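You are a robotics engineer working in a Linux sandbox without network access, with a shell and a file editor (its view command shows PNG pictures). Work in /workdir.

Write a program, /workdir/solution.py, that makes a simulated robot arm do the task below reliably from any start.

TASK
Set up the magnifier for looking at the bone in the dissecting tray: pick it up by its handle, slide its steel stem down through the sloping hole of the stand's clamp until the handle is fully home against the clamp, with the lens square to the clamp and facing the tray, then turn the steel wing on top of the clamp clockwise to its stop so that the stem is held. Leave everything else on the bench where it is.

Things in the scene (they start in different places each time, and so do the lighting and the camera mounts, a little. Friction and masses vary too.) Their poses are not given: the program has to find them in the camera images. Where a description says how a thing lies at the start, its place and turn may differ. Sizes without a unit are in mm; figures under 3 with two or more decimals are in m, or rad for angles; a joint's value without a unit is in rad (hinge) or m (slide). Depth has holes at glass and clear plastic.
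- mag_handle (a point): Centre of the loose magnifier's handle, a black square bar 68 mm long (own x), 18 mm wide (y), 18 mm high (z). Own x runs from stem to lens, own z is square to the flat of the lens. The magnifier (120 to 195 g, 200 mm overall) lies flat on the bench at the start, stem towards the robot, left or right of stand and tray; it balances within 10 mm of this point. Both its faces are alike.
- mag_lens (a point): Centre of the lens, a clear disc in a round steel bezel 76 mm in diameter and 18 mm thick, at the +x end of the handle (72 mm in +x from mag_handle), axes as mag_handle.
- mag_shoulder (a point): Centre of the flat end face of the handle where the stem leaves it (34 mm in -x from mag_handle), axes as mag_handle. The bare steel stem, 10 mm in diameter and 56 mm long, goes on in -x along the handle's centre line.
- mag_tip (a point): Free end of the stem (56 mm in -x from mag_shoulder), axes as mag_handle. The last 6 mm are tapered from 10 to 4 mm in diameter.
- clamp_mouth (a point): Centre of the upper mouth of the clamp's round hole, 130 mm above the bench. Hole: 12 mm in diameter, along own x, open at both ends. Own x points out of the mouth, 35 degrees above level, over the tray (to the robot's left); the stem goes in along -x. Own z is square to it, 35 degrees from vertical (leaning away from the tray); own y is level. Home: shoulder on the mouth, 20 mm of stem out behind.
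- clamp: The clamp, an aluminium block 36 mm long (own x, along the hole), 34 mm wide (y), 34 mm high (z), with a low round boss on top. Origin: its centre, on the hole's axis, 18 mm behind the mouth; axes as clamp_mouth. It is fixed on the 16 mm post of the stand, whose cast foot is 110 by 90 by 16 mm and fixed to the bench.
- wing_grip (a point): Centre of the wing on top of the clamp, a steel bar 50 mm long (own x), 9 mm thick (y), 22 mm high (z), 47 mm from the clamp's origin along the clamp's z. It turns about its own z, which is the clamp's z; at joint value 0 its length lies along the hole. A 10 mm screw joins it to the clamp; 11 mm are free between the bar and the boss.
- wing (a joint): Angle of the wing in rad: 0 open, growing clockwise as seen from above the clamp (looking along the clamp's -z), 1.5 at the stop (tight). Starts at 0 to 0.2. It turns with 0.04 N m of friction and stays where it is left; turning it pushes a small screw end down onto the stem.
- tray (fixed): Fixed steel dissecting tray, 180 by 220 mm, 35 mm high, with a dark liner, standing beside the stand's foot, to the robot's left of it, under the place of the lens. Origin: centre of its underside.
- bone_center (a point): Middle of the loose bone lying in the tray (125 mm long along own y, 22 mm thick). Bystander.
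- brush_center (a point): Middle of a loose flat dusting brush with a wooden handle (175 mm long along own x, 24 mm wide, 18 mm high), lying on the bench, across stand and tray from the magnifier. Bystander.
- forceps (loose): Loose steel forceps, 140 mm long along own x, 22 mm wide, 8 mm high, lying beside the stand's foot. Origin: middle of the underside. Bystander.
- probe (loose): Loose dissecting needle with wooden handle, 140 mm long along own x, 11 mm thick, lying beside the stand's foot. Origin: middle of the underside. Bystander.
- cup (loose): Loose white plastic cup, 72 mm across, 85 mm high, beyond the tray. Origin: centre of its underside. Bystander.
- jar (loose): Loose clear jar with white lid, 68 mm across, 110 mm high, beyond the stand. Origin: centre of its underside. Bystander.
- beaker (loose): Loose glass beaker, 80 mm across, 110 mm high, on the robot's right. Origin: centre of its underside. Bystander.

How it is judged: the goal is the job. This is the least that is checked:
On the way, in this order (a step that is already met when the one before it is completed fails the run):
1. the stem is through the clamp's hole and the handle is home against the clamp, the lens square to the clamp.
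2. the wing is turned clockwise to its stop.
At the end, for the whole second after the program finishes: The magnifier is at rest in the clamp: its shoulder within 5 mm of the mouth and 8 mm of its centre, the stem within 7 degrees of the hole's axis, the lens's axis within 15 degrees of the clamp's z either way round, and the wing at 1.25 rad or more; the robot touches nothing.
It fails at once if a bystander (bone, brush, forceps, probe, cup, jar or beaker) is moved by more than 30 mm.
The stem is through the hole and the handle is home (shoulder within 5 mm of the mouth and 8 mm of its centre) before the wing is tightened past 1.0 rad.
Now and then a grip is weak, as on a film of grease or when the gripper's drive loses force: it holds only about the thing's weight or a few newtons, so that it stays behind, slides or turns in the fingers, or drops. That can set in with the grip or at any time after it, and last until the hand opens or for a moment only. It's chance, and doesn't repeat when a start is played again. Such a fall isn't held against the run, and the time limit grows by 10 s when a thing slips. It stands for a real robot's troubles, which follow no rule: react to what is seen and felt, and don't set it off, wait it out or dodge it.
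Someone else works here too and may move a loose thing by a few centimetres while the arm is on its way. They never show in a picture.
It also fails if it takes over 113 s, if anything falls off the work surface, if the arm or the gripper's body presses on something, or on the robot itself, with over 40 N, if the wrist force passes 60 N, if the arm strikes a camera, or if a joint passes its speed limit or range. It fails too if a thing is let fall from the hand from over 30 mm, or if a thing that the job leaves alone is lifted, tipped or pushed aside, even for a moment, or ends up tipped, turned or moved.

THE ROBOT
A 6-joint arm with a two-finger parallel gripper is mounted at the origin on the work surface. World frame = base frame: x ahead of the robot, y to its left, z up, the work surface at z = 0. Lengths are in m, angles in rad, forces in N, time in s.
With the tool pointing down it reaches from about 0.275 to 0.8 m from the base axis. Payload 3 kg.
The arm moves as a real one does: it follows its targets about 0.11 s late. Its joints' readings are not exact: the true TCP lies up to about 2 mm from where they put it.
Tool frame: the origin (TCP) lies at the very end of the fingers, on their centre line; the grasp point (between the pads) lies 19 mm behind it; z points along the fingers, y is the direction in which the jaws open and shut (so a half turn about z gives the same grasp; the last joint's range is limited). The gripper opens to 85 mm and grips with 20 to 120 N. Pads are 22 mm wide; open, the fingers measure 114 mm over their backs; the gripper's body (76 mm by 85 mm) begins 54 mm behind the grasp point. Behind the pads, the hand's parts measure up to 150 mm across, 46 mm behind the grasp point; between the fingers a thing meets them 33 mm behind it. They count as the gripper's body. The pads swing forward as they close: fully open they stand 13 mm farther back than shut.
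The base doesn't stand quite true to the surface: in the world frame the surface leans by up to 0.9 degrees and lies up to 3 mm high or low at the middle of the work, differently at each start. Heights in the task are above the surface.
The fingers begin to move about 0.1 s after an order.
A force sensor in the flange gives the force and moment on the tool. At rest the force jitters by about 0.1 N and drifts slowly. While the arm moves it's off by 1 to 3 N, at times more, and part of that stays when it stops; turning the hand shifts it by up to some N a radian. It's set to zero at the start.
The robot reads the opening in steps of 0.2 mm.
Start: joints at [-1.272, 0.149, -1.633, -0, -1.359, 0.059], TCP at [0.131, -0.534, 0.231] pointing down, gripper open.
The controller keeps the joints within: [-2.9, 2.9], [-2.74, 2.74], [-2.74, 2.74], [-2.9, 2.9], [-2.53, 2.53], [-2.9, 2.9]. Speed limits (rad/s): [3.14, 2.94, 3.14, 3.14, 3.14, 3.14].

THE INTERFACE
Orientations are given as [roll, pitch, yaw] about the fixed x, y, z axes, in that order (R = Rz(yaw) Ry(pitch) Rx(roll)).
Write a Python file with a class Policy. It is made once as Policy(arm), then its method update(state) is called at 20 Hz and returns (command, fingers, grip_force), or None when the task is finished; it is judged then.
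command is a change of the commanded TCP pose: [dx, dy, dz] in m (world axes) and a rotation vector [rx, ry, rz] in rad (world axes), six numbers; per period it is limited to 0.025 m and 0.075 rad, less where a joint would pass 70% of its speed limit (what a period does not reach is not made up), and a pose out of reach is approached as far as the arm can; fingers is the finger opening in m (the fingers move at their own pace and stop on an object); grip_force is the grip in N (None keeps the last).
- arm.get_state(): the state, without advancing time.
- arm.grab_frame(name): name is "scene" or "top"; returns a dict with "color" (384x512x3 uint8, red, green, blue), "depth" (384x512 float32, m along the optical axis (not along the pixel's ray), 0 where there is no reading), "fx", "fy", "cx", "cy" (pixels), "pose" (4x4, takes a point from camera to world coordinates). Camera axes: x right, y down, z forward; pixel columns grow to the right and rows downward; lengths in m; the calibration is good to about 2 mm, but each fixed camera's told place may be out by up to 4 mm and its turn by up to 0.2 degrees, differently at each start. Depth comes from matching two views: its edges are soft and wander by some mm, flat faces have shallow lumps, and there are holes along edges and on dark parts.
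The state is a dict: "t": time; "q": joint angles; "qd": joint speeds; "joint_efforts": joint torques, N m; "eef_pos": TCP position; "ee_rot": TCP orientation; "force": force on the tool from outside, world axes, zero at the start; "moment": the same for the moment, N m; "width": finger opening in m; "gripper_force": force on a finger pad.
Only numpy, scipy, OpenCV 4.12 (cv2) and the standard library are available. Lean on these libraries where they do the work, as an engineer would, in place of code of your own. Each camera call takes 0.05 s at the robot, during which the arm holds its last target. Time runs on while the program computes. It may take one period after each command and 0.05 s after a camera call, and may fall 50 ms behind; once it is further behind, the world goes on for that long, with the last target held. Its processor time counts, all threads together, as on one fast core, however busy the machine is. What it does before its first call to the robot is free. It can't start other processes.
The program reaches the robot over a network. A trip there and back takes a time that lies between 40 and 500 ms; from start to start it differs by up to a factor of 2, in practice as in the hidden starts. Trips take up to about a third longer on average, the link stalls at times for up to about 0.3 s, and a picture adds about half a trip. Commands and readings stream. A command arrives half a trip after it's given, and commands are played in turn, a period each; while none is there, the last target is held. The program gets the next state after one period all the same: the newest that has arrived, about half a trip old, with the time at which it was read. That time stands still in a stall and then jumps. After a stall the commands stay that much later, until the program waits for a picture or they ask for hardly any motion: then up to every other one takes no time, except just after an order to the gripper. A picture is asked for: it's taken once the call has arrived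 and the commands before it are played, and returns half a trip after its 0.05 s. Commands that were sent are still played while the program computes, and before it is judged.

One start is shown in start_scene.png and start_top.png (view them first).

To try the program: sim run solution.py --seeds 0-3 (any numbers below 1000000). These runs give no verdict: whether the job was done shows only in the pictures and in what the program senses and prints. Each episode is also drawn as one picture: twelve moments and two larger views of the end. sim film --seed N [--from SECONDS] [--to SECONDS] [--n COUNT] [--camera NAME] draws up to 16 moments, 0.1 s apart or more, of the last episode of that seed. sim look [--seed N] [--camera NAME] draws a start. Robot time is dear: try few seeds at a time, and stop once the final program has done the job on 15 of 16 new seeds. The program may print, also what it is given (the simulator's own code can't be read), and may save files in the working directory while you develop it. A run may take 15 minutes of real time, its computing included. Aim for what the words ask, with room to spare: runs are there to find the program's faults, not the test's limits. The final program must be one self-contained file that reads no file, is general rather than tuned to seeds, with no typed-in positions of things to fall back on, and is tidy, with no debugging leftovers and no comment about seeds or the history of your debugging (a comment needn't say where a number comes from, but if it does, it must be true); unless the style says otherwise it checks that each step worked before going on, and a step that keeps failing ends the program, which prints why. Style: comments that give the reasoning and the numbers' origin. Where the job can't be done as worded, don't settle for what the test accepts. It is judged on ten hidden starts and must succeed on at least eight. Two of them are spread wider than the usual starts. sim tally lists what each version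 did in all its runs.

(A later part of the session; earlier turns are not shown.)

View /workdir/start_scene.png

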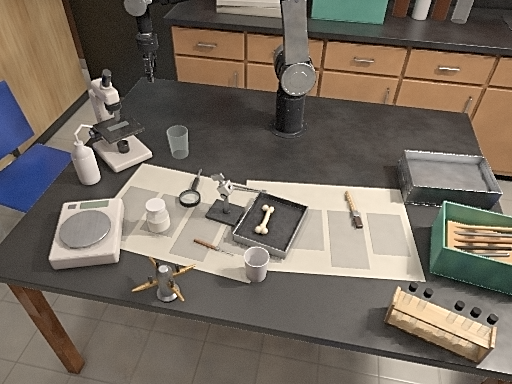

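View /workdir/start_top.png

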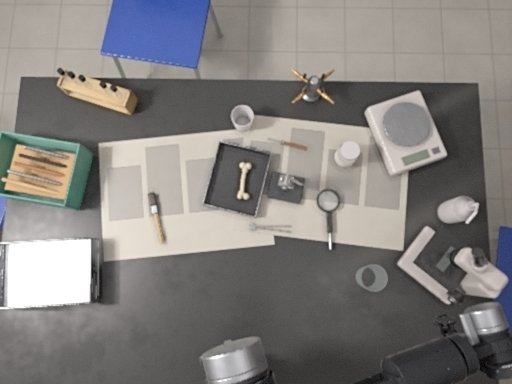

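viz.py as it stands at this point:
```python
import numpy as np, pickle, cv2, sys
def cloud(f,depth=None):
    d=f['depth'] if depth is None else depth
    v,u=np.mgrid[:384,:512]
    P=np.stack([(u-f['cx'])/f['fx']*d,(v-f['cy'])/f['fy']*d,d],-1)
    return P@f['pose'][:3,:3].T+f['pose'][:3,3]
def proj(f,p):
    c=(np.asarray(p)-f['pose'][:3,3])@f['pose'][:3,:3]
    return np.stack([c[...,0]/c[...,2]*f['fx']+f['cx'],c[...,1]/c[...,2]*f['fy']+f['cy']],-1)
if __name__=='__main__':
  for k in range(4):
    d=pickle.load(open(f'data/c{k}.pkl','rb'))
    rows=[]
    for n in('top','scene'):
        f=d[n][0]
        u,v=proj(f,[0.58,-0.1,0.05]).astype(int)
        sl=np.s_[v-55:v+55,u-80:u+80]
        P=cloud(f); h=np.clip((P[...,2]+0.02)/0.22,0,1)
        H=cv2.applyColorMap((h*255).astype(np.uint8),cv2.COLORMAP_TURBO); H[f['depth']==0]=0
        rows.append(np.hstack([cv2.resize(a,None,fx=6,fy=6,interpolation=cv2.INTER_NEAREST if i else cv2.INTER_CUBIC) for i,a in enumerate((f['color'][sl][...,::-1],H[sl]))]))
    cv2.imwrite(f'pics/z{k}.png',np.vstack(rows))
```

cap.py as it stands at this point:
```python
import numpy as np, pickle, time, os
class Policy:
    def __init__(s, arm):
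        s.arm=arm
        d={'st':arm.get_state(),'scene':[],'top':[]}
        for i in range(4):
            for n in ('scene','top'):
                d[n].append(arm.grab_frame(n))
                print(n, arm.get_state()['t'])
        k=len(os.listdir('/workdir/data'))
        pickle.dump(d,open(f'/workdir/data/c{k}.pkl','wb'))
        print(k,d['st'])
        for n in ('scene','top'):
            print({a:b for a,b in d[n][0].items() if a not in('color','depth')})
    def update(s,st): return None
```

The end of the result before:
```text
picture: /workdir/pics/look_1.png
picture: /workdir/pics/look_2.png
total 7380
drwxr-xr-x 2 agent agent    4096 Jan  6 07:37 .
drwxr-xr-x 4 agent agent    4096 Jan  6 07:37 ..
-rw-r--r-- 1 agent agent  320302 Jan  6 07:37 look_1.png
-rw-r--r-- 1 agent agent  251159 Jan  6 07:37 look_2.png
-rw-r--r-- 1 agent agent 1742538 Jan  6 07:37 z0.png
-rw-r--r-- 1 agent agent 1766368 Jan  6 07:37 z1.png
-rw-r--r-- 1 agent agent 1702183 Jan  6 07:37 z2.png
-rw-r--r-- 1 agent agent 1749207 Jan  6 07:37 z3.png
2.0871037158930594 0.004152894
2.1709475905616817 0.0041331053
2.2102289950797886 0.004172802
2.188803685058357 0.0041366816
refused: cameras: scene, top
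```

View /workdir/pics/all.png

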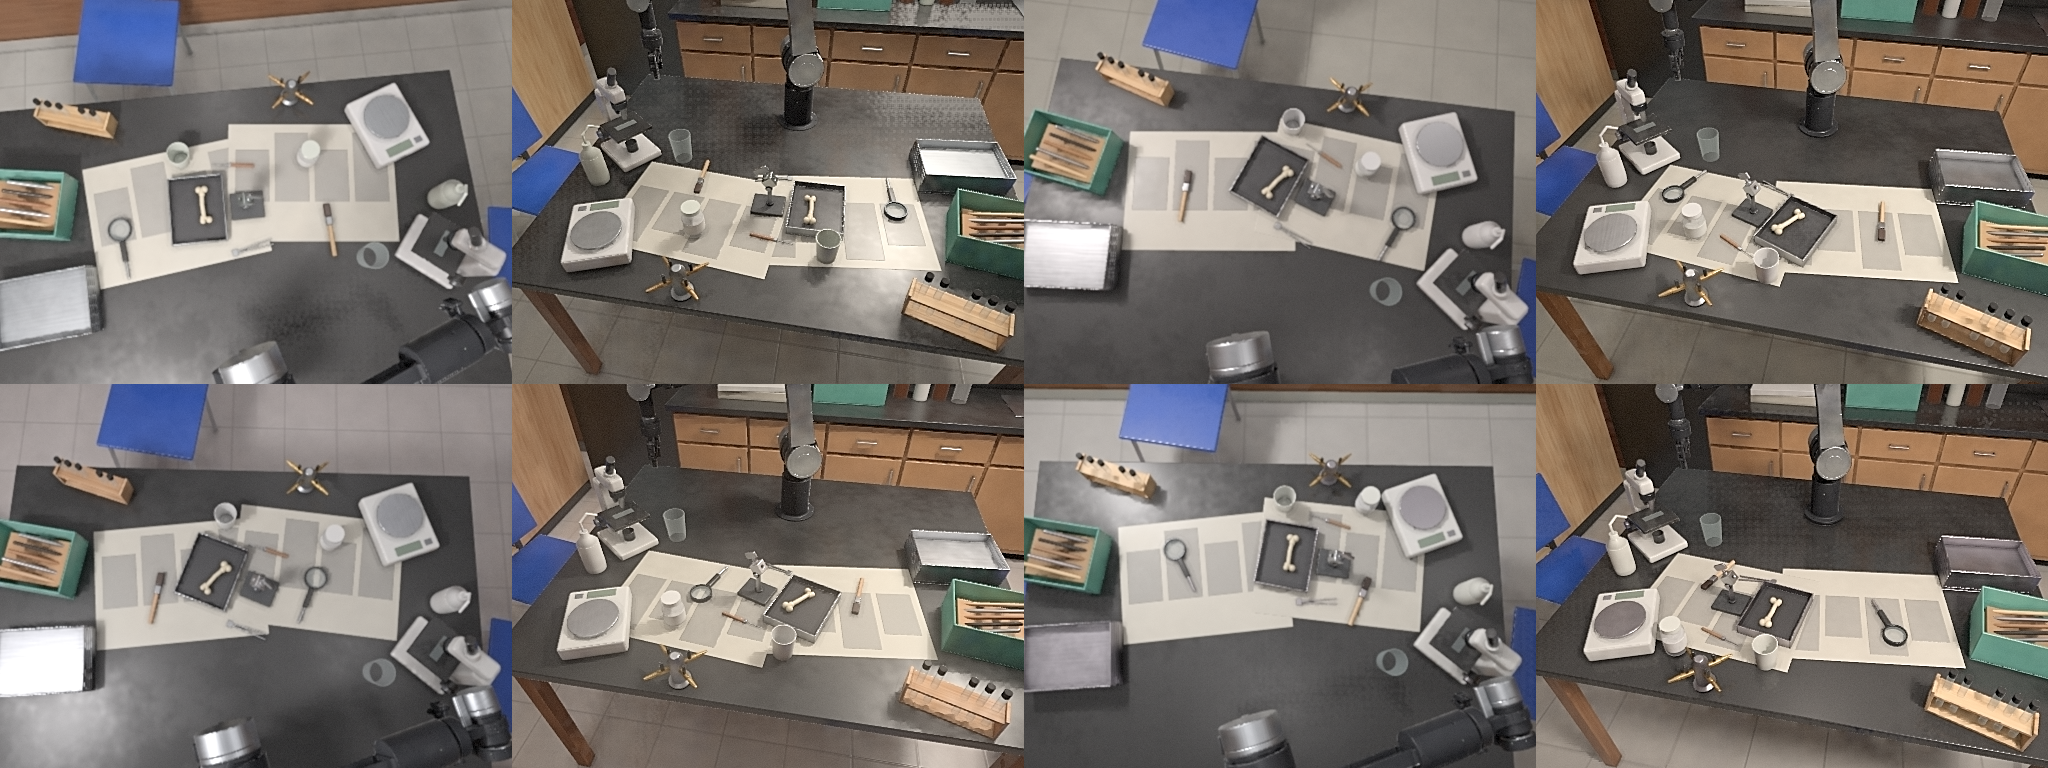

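```bash
cd /workdir; cat > v2.py <<'E'
from viz import *
pos={0:(122,240),1:(378,228),2:(314,204),3:(155,178)}
rows=[]
for k in range(4):
    d=pickle.load(open(f'data/c{k}.pkl','rb'))
    P=cloud(d['top'][0]); u,v=pos[k]; c=np.median(P[v-15:v+15,u-15:u+15].reshape(-1,3),0)
    r=[]
    for n in('top','scene'):
        f=d[n][0]
        u,v=proj(f,c).astype(int)
        sl=np.s_[v-36:v+36,u-36:u+36]
        P=cloud(f); h=np.clip((P[...,2]+0.02)/0.06,0,1)
        H=cv2.applyColorMap((h*255).astype(np.uint8),cv2.COLORMAP_TURBO); H[f['depth']==0]=0
        r+=[cv2.resize(a,None,fx=6,fy=6,interpolation=cv2.INTER_NEAREST) for i,a in enumerate((f['color'][sl][...,::-1],H[sl]))]
    rows.append(np.hstack(r))
cv2.imwrite('pics/m.png',np.vstack(rows))
rows=[]
for n in('top','scene'):
  r=[]
  for k in range(4):
    d=pickle.load(open(f'data/c{k}.pkl','rb'))
    P=cloud(d['top'][0]); m=(P[...,2]>0.14)&(P[...,2]<0.2)&(abs(P[...,1]+0.1)<0.2)&(abs(P[...,0]-.58)<0.2)&(d['top'][0]['depth']>0)
    c=np.median(P[m],0); c[2]=0.075; print(c)
    f=d[n][0];u,v=proj(f,c).astype(int)
    sl=np.s_[v-35:v+35,u-28:u+28]
    I=np.mean([g['color'] for g in d[n]],0).astype(np.uint8)
    r.append(cv2.resize(I[sl][...,::-1],None,fx=9,fy=9,interpolation=cv2.INTER_CUBIC))
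  rows.append(np.hstack(r))
cv2.imwrite('pics/s.png',np.vstack(rows))
E
python3 v2.py
```

View /workdir/pics/m.png

View /workdir/pics/s.png

```text
[ 0.54053997 -0.0311191   0.075     ]
[ 0.55966951 -0.16211362  0.075     ]
[ 0.53011039 -0.07219662  0.075     ]
[ 0.59096397 -0.23549529  0.075     ]
[ 0.54053997 -0.0311191   0.075     ]
[ 0.55966951 -0.16211362  0.075     ]
[ 0.53011039 -0.07219662  0.075     ]
[ 0.59096397 -0.23549529  0.075     ]
```

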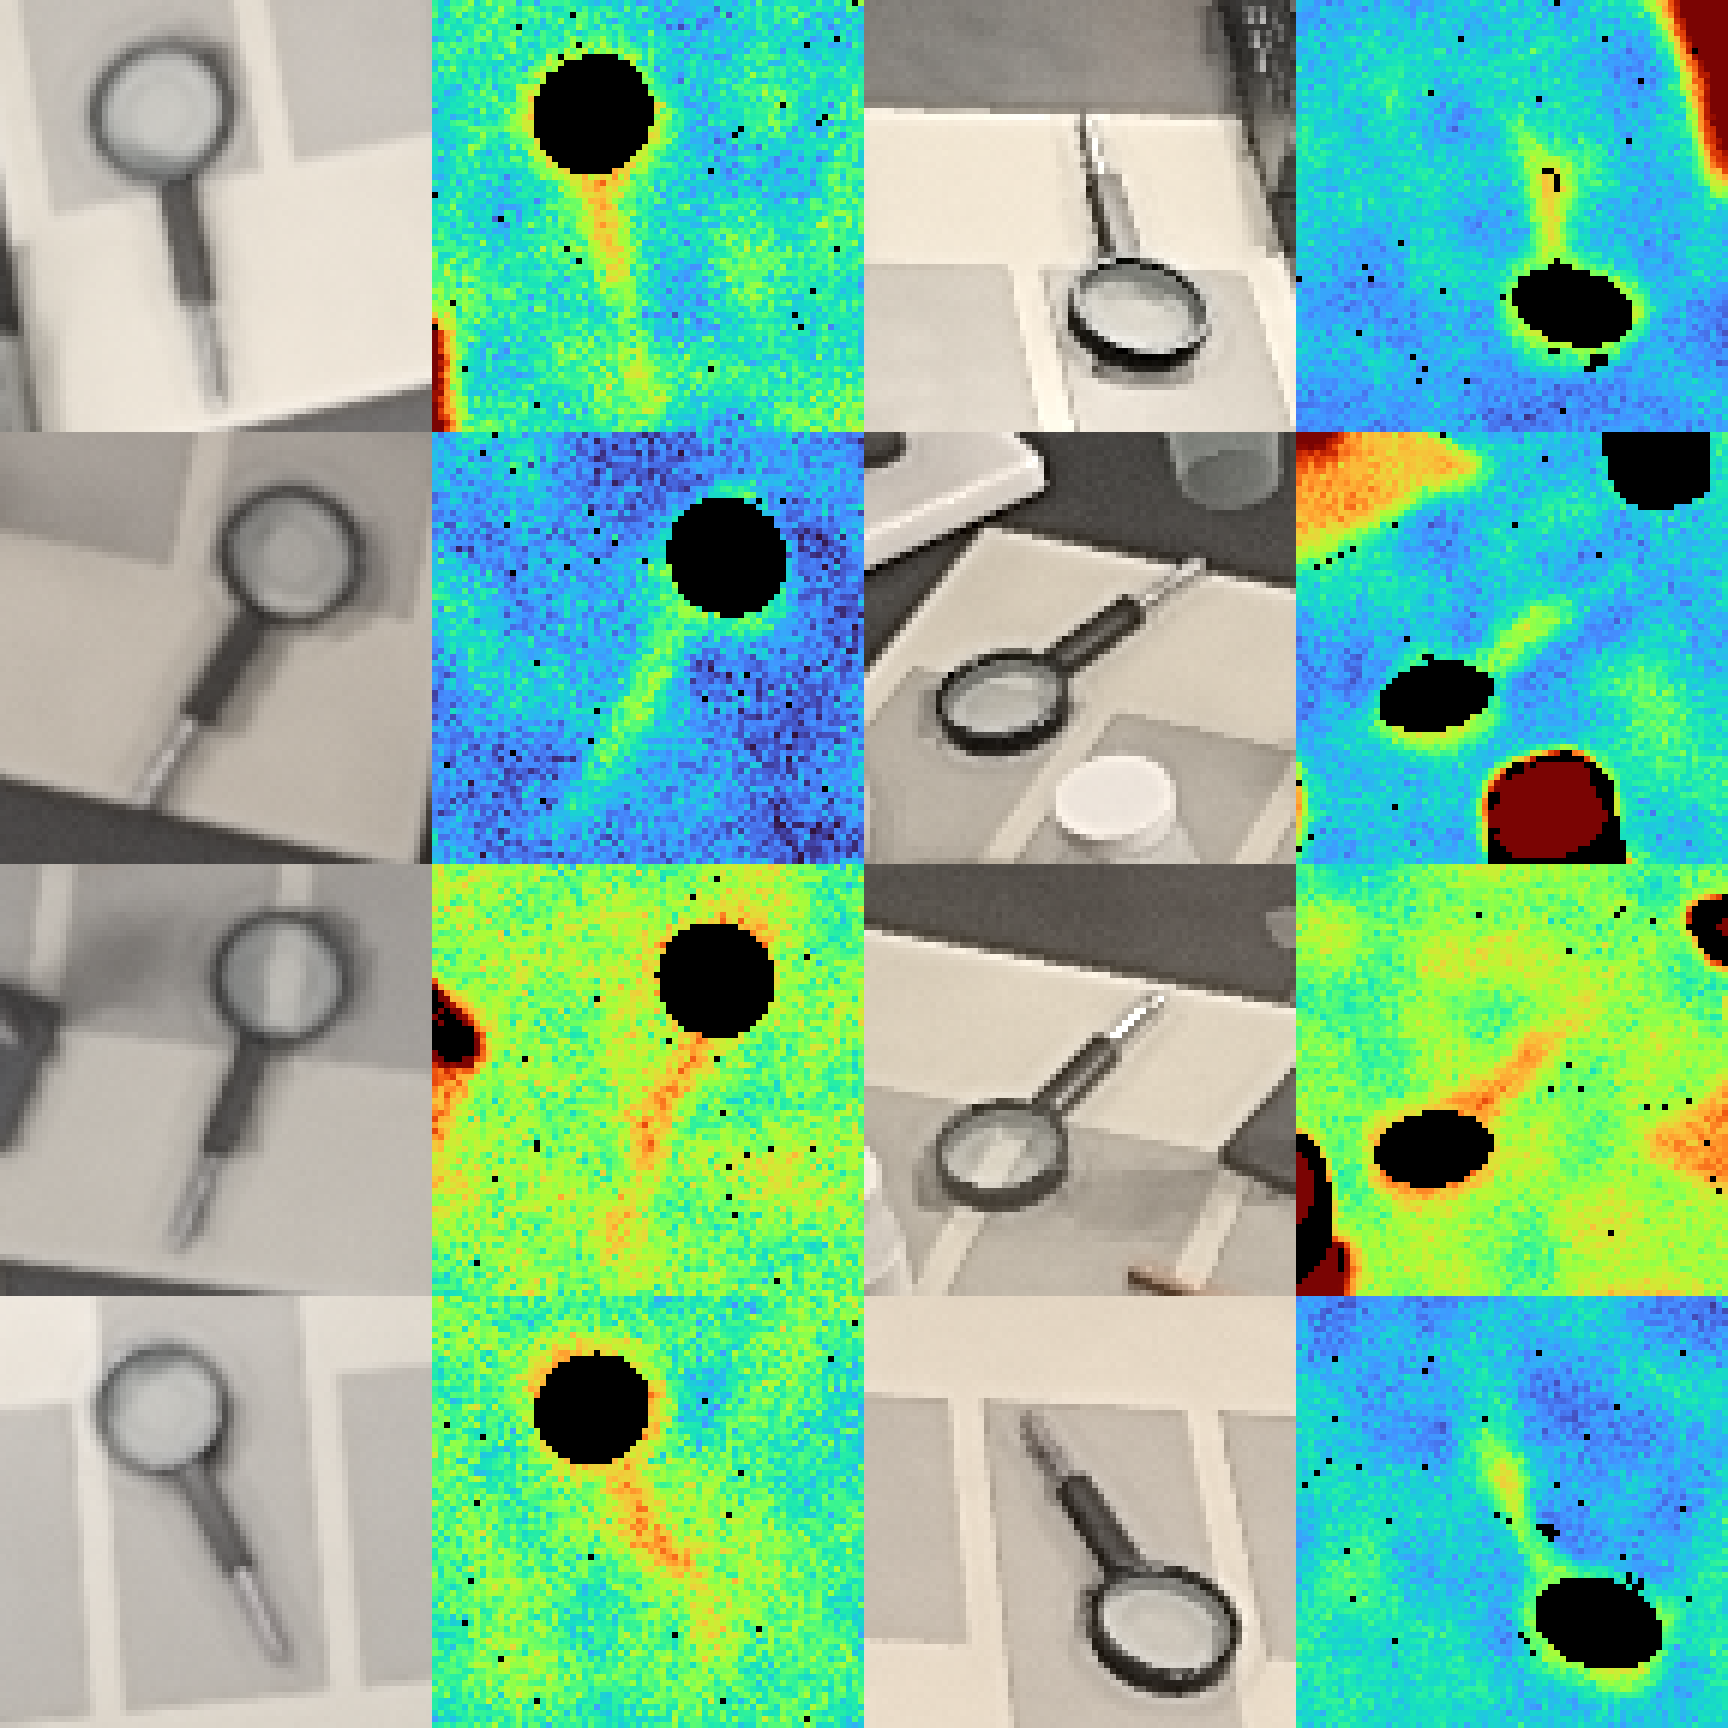

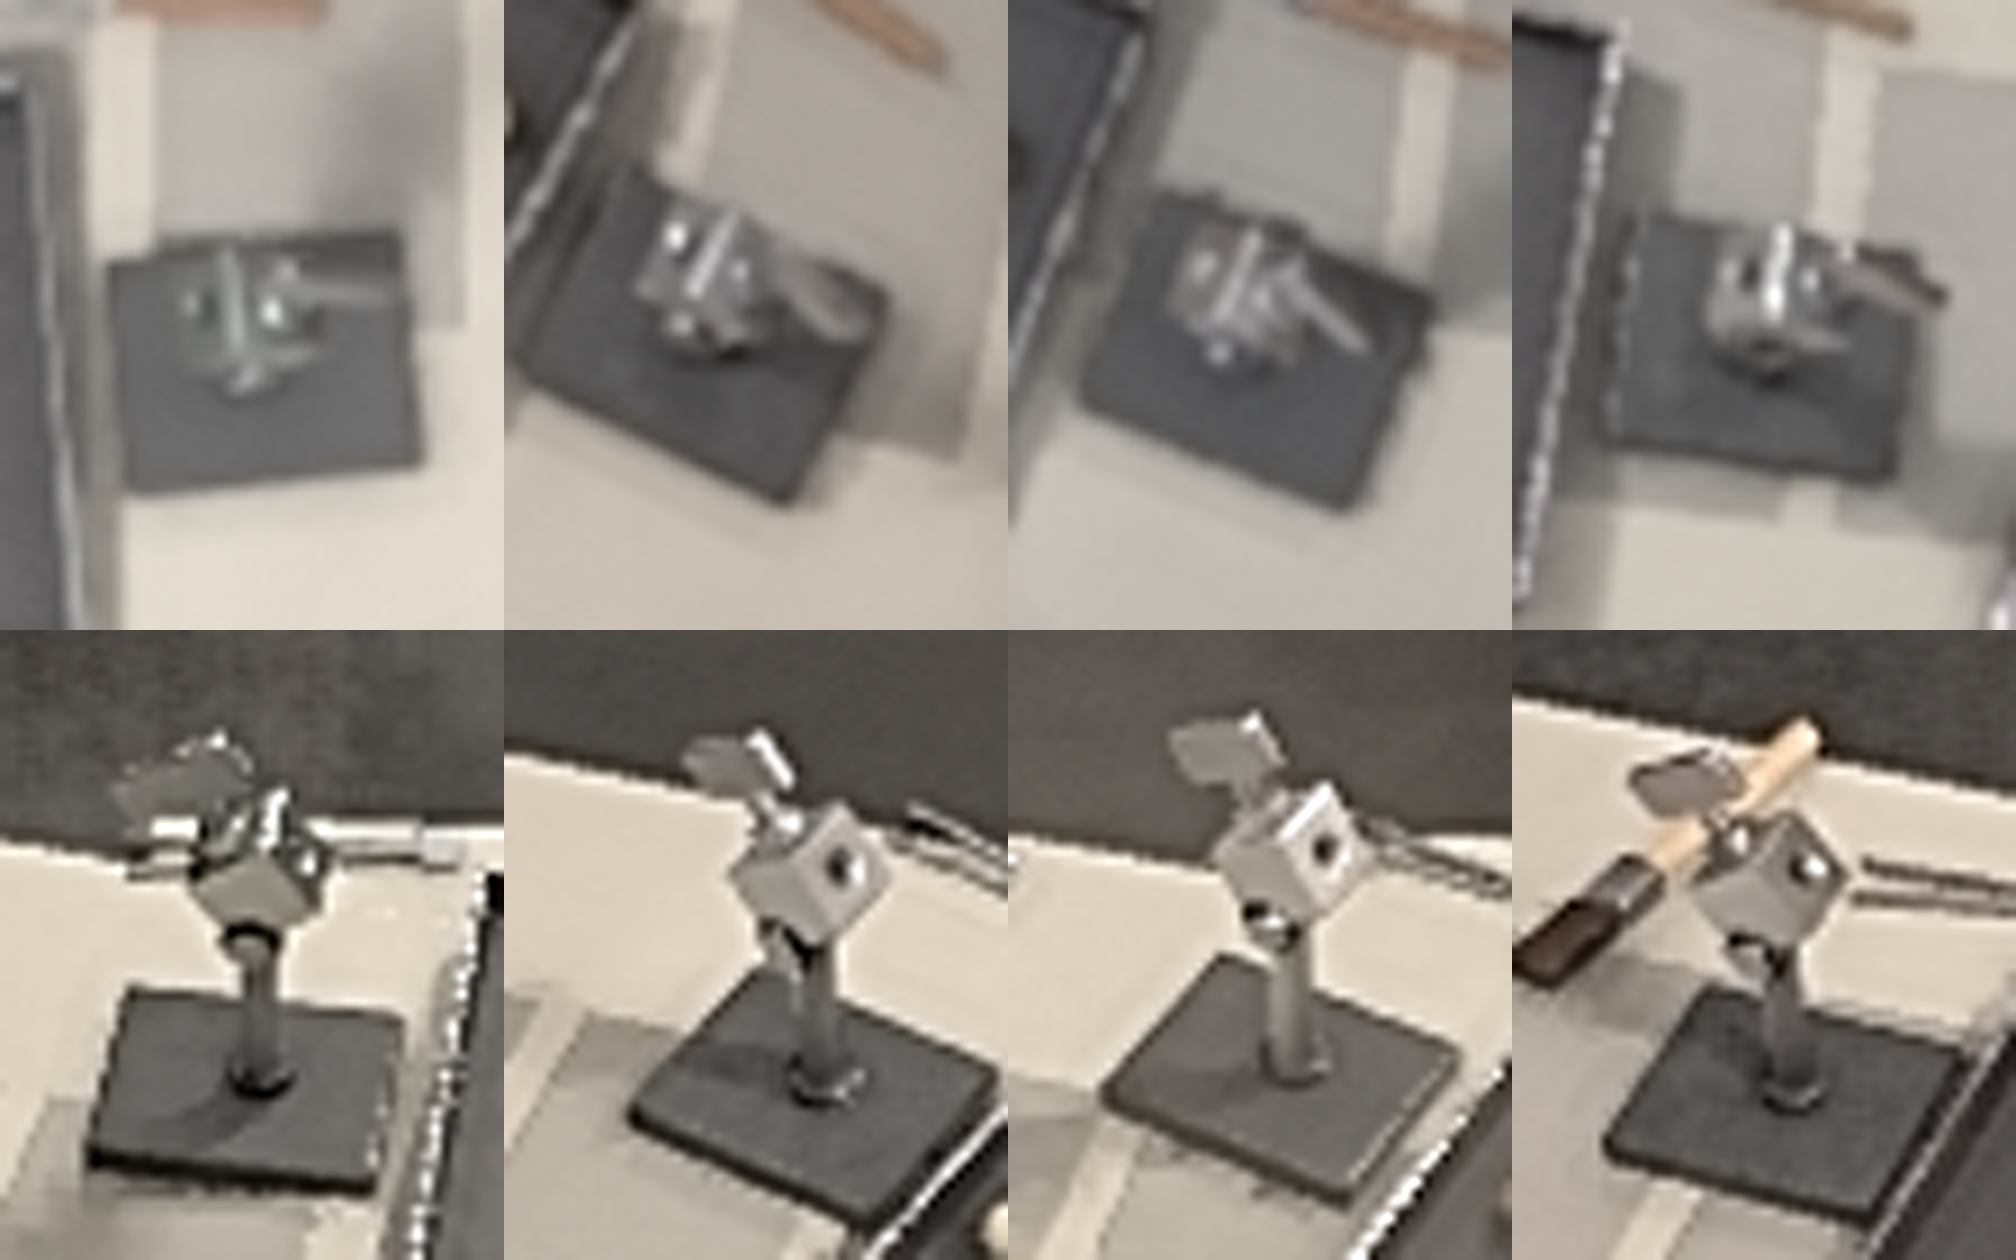

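```bash
cd /workdir; cat > cap.py <<'E'
import numpy as np, pickle, time, os
class Policy:
    def __init__(s, arm):
        d={'st':arm.get_state(),'scene':[],'top':[]}
        for i in range(2):
            for n in ('scene','top'):
                d[n].append(arm.grab_frame(n))
        pickle.dump(d,open(f'/workdir/data/x{int(abs(d["top"][0]["pose"][0,3])*1e7)}.pkl','wb'))
        print(arm.get_state()['t'])
    def update(s,st): return None
E
sim run cap.py --seeds 4-15 | grep -v peaks; cd data; k=4; for f in x*.pkl; do mv $f c$k.pkl; k=$((k+1)); done; ls; cd ..;  python3 -c "
import pickle,numpy as np,cv2
rows=[]
for k in range(4,16):
    d=pickle.load(open(f'data/c{k}.pkl','rb'))
    rows.append(np.vstack([d[n][0]['color'][70:310,:,::-1] for n in('top','scene')]))
cv2.imwrite('pics/all.png',np.vstack([np.hstack(rows[i:i+4]) for i in (0,4,8)]))"
```

View /workdir/pics/all.png

```text
seed 4: ran (4.22 s)
  printed:
    2.6917
seed 5: ran (3.89 s)
  printed:
    2.3917
seed 6: ran (4.06 s)
  printed:
    2.5417
seed 7: ran (3.58 s)
  printed:
    2.1083
seed 8: ran (4.03 s)
  printed:
    2.5167
seed 9: ran (3.27 s)
  printed:
    1.825
seed 10: ran (3.73 s)
  printed:
    2.2417
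seed 11: ran (3.59 s)
  printed:
    2.1167
seed 12: ran (4.29 s)
  printed:
    2.7583
seed 13: ran (3.96 s)
  printed:
    2.4583
seed 14: ran (4.37 s)
  printed:
    2.8333
seed 15: ran (3.91 s)
  printed:
    2.4083
12 run
c0.pkl
c1.pkl
c10.pkl
c11.pkl
c12.pkl
c13.pkl
c14.pkl
c15.pkl
c2.pkl
c3.pkl
c4.pkl
c5.pkl
c6.pkl
c7.pkl
c8.pkl
c9.pkl
```

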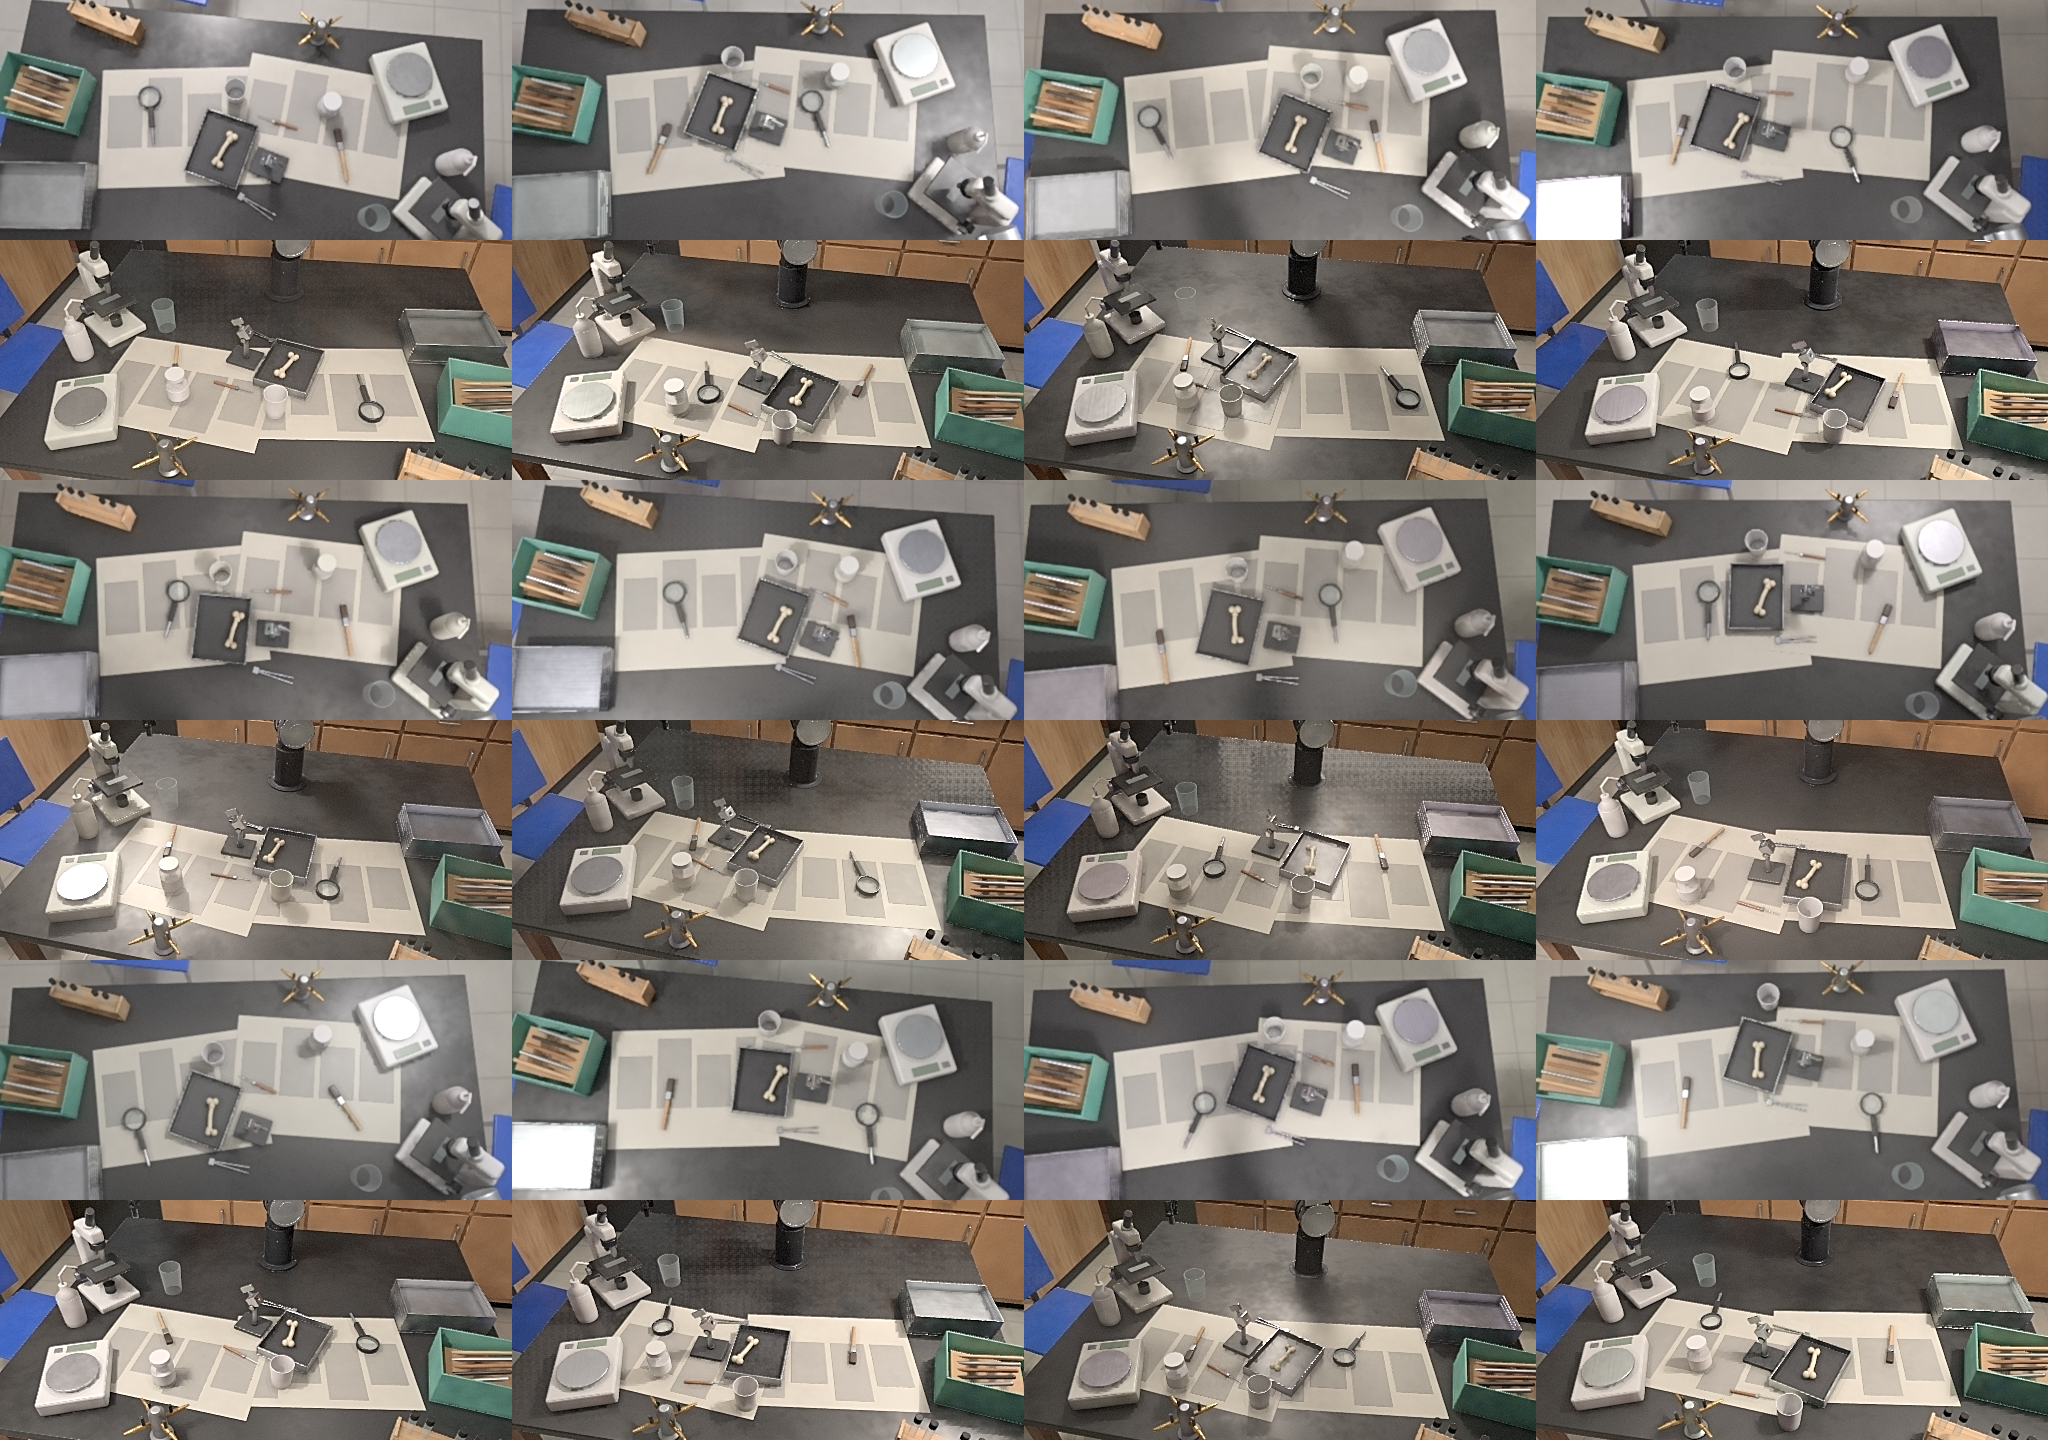

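```bash
cd /workdir; cat > p1.py <<'E'
from viz import *
from scipy import ndimage as ni, optimize as op
np.set_printoptions(precision=2,suppress=True,linewidth=200)
def plane(f):
    P=cloud(f)[::2,::2][f['depth'][::2,::2]>0]
    P=P[(P[:,0]>.25)&(P[:,0]<.8)&(abs(P[:,1])<.5)&(abs(P[:,2])<.03)]
    A=np.c_[P[:,0]-.55,P[:,1],np.ones(len(P))]; m=np.ones(len(P),bool)
    for t in(.015,.01,.008,.008,.008):
        c=np.linalg.lstsq(A[m],P[m,2],rcond=None)[0]; m=abs(A@c-P[:,2])<t
    return c
def ray(f,uv):
    return f['pose'][:3,:3]@np.array([(uv[0]-f['cx'])/f['fx'],(uv[1]-f['cy'])/f['fy'],1])
if __name__=='__main__':
  for k in range(16):
    d=pickle.load(open(f'data/c{k}.pkl','rb'))
    print(k,*[plane(d[n][i])*1e3 for n in('top','scene') for i in(0,1)])
    for n in('top','scene'):
      for f in d[n][:2]:
        c=plane(f)
        m=cv2.morphologyEx((f['depth']==0).astype(np.uint8),cv2.MORPH_OPEN,np.ones((5,5),np.uint8))
        N,L,S,C=cv2.connectedComponentsWithStats(m)
        for i in range(1,N):
            if not 120<S[i,4]<600: continue
            v,u=np.nonzero((cv2.dilate((L==i).astype(np.uint8),np.ones((3,3),np.uint8))>0)&(f['depth']==0))
            r=f['pose'][:3,:3]@np.array([(u-f['cx'])/f['fx'],(v-f['cy'])/f['fy'],np.ones(len(u))]); o=f['pose'][:3,3]
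            nn=np.array([-c[0],-c[1],1]); h=c[2]-.55*c[0]+0.013
            p=o+(r*((h-nn@o)/(nn@r))).T
            if not(.3<p[:,0].mean()<.8 and abs(p[:,1].mean())<.5):continue
            print('    ',n,len(u),p.mean(0)*1e3,4e3*np.sqrt(np.linalg.eigvalsh(np.cov(p[:,:2].T))))
E
python3 p1.py
```

```text
0 [-11.49   1.73  -1.57] [-10.47   2.22  -1.55] [-10.42  -0.91  -5.31] [-9.22 -0.58 -5.35]
     top 318 [496.88 386.38  12.71] [64.74 65.98]
     top 342 [ 332.93 -440.03   13.17] [56.9 93.4]
     top 316 [496.68 386.21  12.87] [64.69 65.48]
     top 340 [ 333.03 -440.15   12.75] [56.92 93.44]
     scene 206 [499.54 384.28   7.86] [61.2 64.6]
     scene 188 [ 650.1  -267.9     6.89] [47.35 83.34]
     scene 207 [499.43 384.33   7.89] [61.7  64.46]
     scene 192 [ 650.26 -267.5     6.88] [47.56 84.37]
1 [ 5.04  9.35 -4.1 ] [ 6.01  9.63 -3.92] [ 2.23 11.79  1.6 ] [ 1.94 11.81  1.91]
     top 314 [ 531.96 -441.39    4.68] [65.02 65.91]
     top 313 [ 531.85 -441.33    4.72] [64.76 65.86]
     scene 176 [ 527.56 -436.92    9.4 ] [62.13 64.83]
     scene 186 [ 647.71 -317.18   11.08] [48.89 79.15]
     scene 178 [ 528.52 -436.55    9.71] [62.53 65.44]
     scene 193 [ 647.8  -316.11   11.37] [48.35 82.02]
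2 [-0.74  7.6  10.02] [ 1.75  7.58 10.2 ] [ 1.82  9.29 10.9 ] [ 0.98  8.38 10.74]
     top 298 [ 568.27 -255.84   21.07] [64.89 65.38]
     top 298 [ 568.23 -255.81   21.29] [64.87 65.35]
     scene 195 [ 577.11 -252.68   21.6 ] [61.2  65.63]
     scene 182 [ 671.41 -317.02   21.18] [48.35 78.59]
     scene 195 [ 577.15 -252.67   21.65] [61.13 65.63]
     scene 182 [ 671.06 -316.49   21.21] [47.35 79.22]
3 [16.35 -0.57  4.04] [16.27 -0.64  3.97] [16.84  2.58 -4.84] [18.15  1.84 -4.39]
     top 280 [633.84 295.19  18.24] [63.81 65.07]
     top 280 [633.86 295.21  18.15] [63.81 65.07]
     scene 256 [635.09 300.73  10.37] [61.98 64.76]
     scene 206 [ 775.64 -365.63   11.02] [46.72 79.77]
     scene 254 [635.61 300.77  10.72] [60.5  65.54]
     scene 216 [ 776.91 -365.42   12.05] [46.21 82.84]
4 [ 9.22 10.96  0.77] [ 9.78 10.96  0.73] [ 3.12 12.1   4.32] [ 4.26 11.84  4.1 ]
     top 281 [632.27 325.22  18.09] [63.85 65.39]
     top 353 [ 308.91 -463.29    6.47] [56.94 94.82]
     top 281 [632.26 325.22  18.1 ] [63.84 65.39]
     top 351 [ 308.89 -463.36    6.3 ] [56.7  94.41]
     scene 200 [ 614.8  -282.42   14.11] [51.82 84.16]
     scene 262 [632.8  329.97  21.57] [60.61 64.96]
     scene 192 [ 614.58 -283.52   14.02] [51.72 81.69]
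     scene 262 [632.61 330.02  21.36] [60.69 64.98]
5 [11.86 -5.92 -1.39] [13.97 -5.96 -1.05] [14.98 -8.92 -4.79] [14.32 -9.41 -4.65]
     top 289 [ 631.04 -189.3    13.69] [63.86 65.63]
     top 289 [ 630.91 -189.23   14.21] [63.8  65.61]
     scene 212 [ 631.08 -193.89   11.16] [62.44 65.65]
     scene 205 [ 675.65 -287.28   12.66] [50.33 85.02]
     scene 206 [ 631.67 -193.35   11.34] [60.24 65.07]
     scene 195 [ 675.17 -287.85   12.85] [50.41 82.37]
     scene 136 [797.59 482.71   7.35] [25.26 67.75]
6 [ 6.51 -5.64 -5.97] [ 5.82 -4.87 -6.42] [ 3.81 -7.69  2.73] [ 4.17 -6.54  2.6 ]
     top 285 [566.81 405.47   4.85] [63.52 66.61]
     top 285 [566.83 405.52   4.7 ] [63.52 66.62]
     scene 184 [ 663.29 -307.09   18.52] [48.61 80.18]
     scene 229 [574.04 400.1   12.75] [59.83 65.26]
     scene 188 [ 663.21 -308.84   18.09] [48.64 82.66]
     scene 231 [574.1  400.18  13.08] [60.67 65.18]
7 [ 2.92 13.07  0.3 ] [ 1.22 13.72 -0.18] [-0.93 11.15  2.2 ] [-1.01 10.63  2.58]
     top 294 [ 514.82 -230.54   10.18] [64.71 65.19]
     top 294 [ 514.91 -230.61    9.61] [64.74 65.24]
     scene 174 [ 519.01 -232.16   12.64] [61.24 65.98]
     scene 190 [ 706.22 -300.78   11.7 ] [48.39 78.84]
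     scene 173 [ 518.69 -231.99   13.14] [62.51 64.38]
     scene 197 [ 706.69 -301.16   12.22] [48.64 81.81]
8 [-5.14 -1.34 -4.05] [-5.29 -1.48 -4.29] [-2.38 -5.4  -3.16] [-2.66 -5.87 -2.92]
     top 287 [603.48 208.9    8.4 ] [65.2  65.62]
     top 286 [603.55 209.06   8.12] [64.93 65.64]
     scene 183 [ 660.96 -294.17   11.17] [48.91 81.36]
     scene 231 [608.17 210.68   8.56] [61.16 64.92]
     scene 183 [ 661.26 -294.01   11.51] [48.87 81.33]
     scene 230 [608.39 210.78   8.68] [60.97 64.67]
9 [-10.89   5.71   2.53] [-10.6    6.56   2.43] [-6.98  7.28  6.07] [-8.25  8.51  5.92]
     top 280 [586.17 288.92  16.78] [63.59 65.11]
     top 339 [ 303.59 -459.76   15.58] [55.44 93.36]
     top 281 [586.07 289.    16.94] [63.45 65.54]
     top 339 [ 303.59 -459.91   15.02] [55.47 93.4 ]
     scene 200 [ 672.52 -291.88   16.09] [50.44 82.09]
     scene 231 [597.04 291.81  20.87] [60.77 65.5 ]
     scene 193 [ 671.9  -292.43   15.43] [50.98 79.32]
     scene 229 [597.32 292.04  21.02] [60.8  64.66]
10 [-6.53  0.45  8.81] [-5.19  0.08  8.73] [-9.89  2.07  8.31] [-11.13   1.79   8.  ]
     top 294 [ 609.95 -232.25   21.32] [63.89 65.28]
     top 354 [ 322.27 -464.57   23.09] [56.81 94.02]
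     top 295 [ 609.84 -232.17   21.4 ] [64.23 65.2 ]
     top 354 [ 322.27 -464.63   22.88] [56.81 94.04]
     scene 201 [ 616.91 -232.14   20.17] [62.03 63.54]
     scene 195 [ 709.19 -320.19   19.07] [49.67 81.45]
     scene 202 [ 616.29 -232.66   19.84] [62.12 64.04]
     scene 200 [ 708.71 -320.25   18.66] [49.52 83.69]
11 [10.45 -7.21 -2.29] [ 9.41 -7.31 -2.24] [12.05 -1.3   4.39] [12.15 -1.8   4.26]
     top 294 [621.44 243.01   9.71] [64.42 65.9 ]
     top 295 [621.54 243.09   9.66] [64.65 65.95]
     scene 198 [ 717.45 -309.45   19.82] [47.85 81.57]
     scene 243 [626.93 244.08  18.  ] [60.95 64.48]
     scene 196 [ 717.6  -309.76   19.85] [48.01 80.87]
     scene 243 [626.72 244.1   17.76] [60.98 64.49]
12 [ 2.26 11.25  2.12] [ 0.8  10.58  1.97] [ 1.45 13.16 -8.01] [ 1.26 12.56 -7.7 ]
     top 302 [470.99 348.95  18.87] [63.99 65.56]
     top 303 [471.11 349.09  18.6 ] [63.95 65.91]
     scene 192 [468.4  355.9    9.56] [59.61 65.27]
     scene 203 [ 684.48 -285.34    1.43] [47.57 82.68]
     scene 193 [468.4  356.01   9.66] [59.91 65.39]
     scene 202 [ 685.23 -285.89    1.88] [47.85 81.85]
13 [-7.88 -8.36 -3.14] [-7.91 -7.59 -2.88] [-10.1   -3.79  -4.5 ] [-11.83  -3.38  -4.2 ]
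     top 310 [ 513.75 -380.16   13.32] [64.65 66.43]
     top 309 [ 513.84 -380.09   13.29] [64.76 66.07]
     scene 170 [ 505.74 -380.58   10.39] [60.48 64.58]
     scene 197 [ 663.13 -339.65    8.64] [49.02 82.22]
     scene 170 [ 505.97 -380.46   10.61] [60.39 64.54]
     scene 192 [ 662.27 -338.84    8.62] [48.73 81.01]
14 [-6.84 -2.04  7.26] [-10.03  -2.43   7.2 ] [-11.29  -5.04   5.5 ] [-8.74 -4.19  5.47]
     top 296 [526.27 185.64  20.04] [63.81 65.43]
     top 296 [526.28 185.65  19.98] [63.85 65.43]
     scene 194 [523.   188.26  17.85] [60.61 64.8 ]
     scene 197 [ 705.96 -332.97   18.42] [49.04 79.36]
     scene 194 [523.13 188.08  17.92] [60.38 65.26]
     scene 198 [ 705.97 -332.76   18.5 ] [49.04 79.77]
     scene 166 [786.98 486.88  14.36] [24.96 80.78]
15 [-1.38  4.62  7.76] [-0.65  5.56  7.4 ] [-6.22  0.76  3.86] [-5.2   0.69  3.9 ]
     top 302 [ 484.75 -304.81   19.44] [64.54 64.93]
     top 302 [ 484.83 -304.94   18.75] [64.57 64.97]
     scene 163 [ 482.62 -306.25   17.05] [59.11 64.46]
     scene 196 [ 648.64 -295.84   16.03] [50.14 81.28]
     scene 134 [790.49 441.74  15.7 ] [25.68 61.82]
     scene 162 [ 482.46 -306.13   17.04] [59.1  64.12]
     scene 203 [ 648.65 -295.1    16.19] [50.08 83.16]
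```

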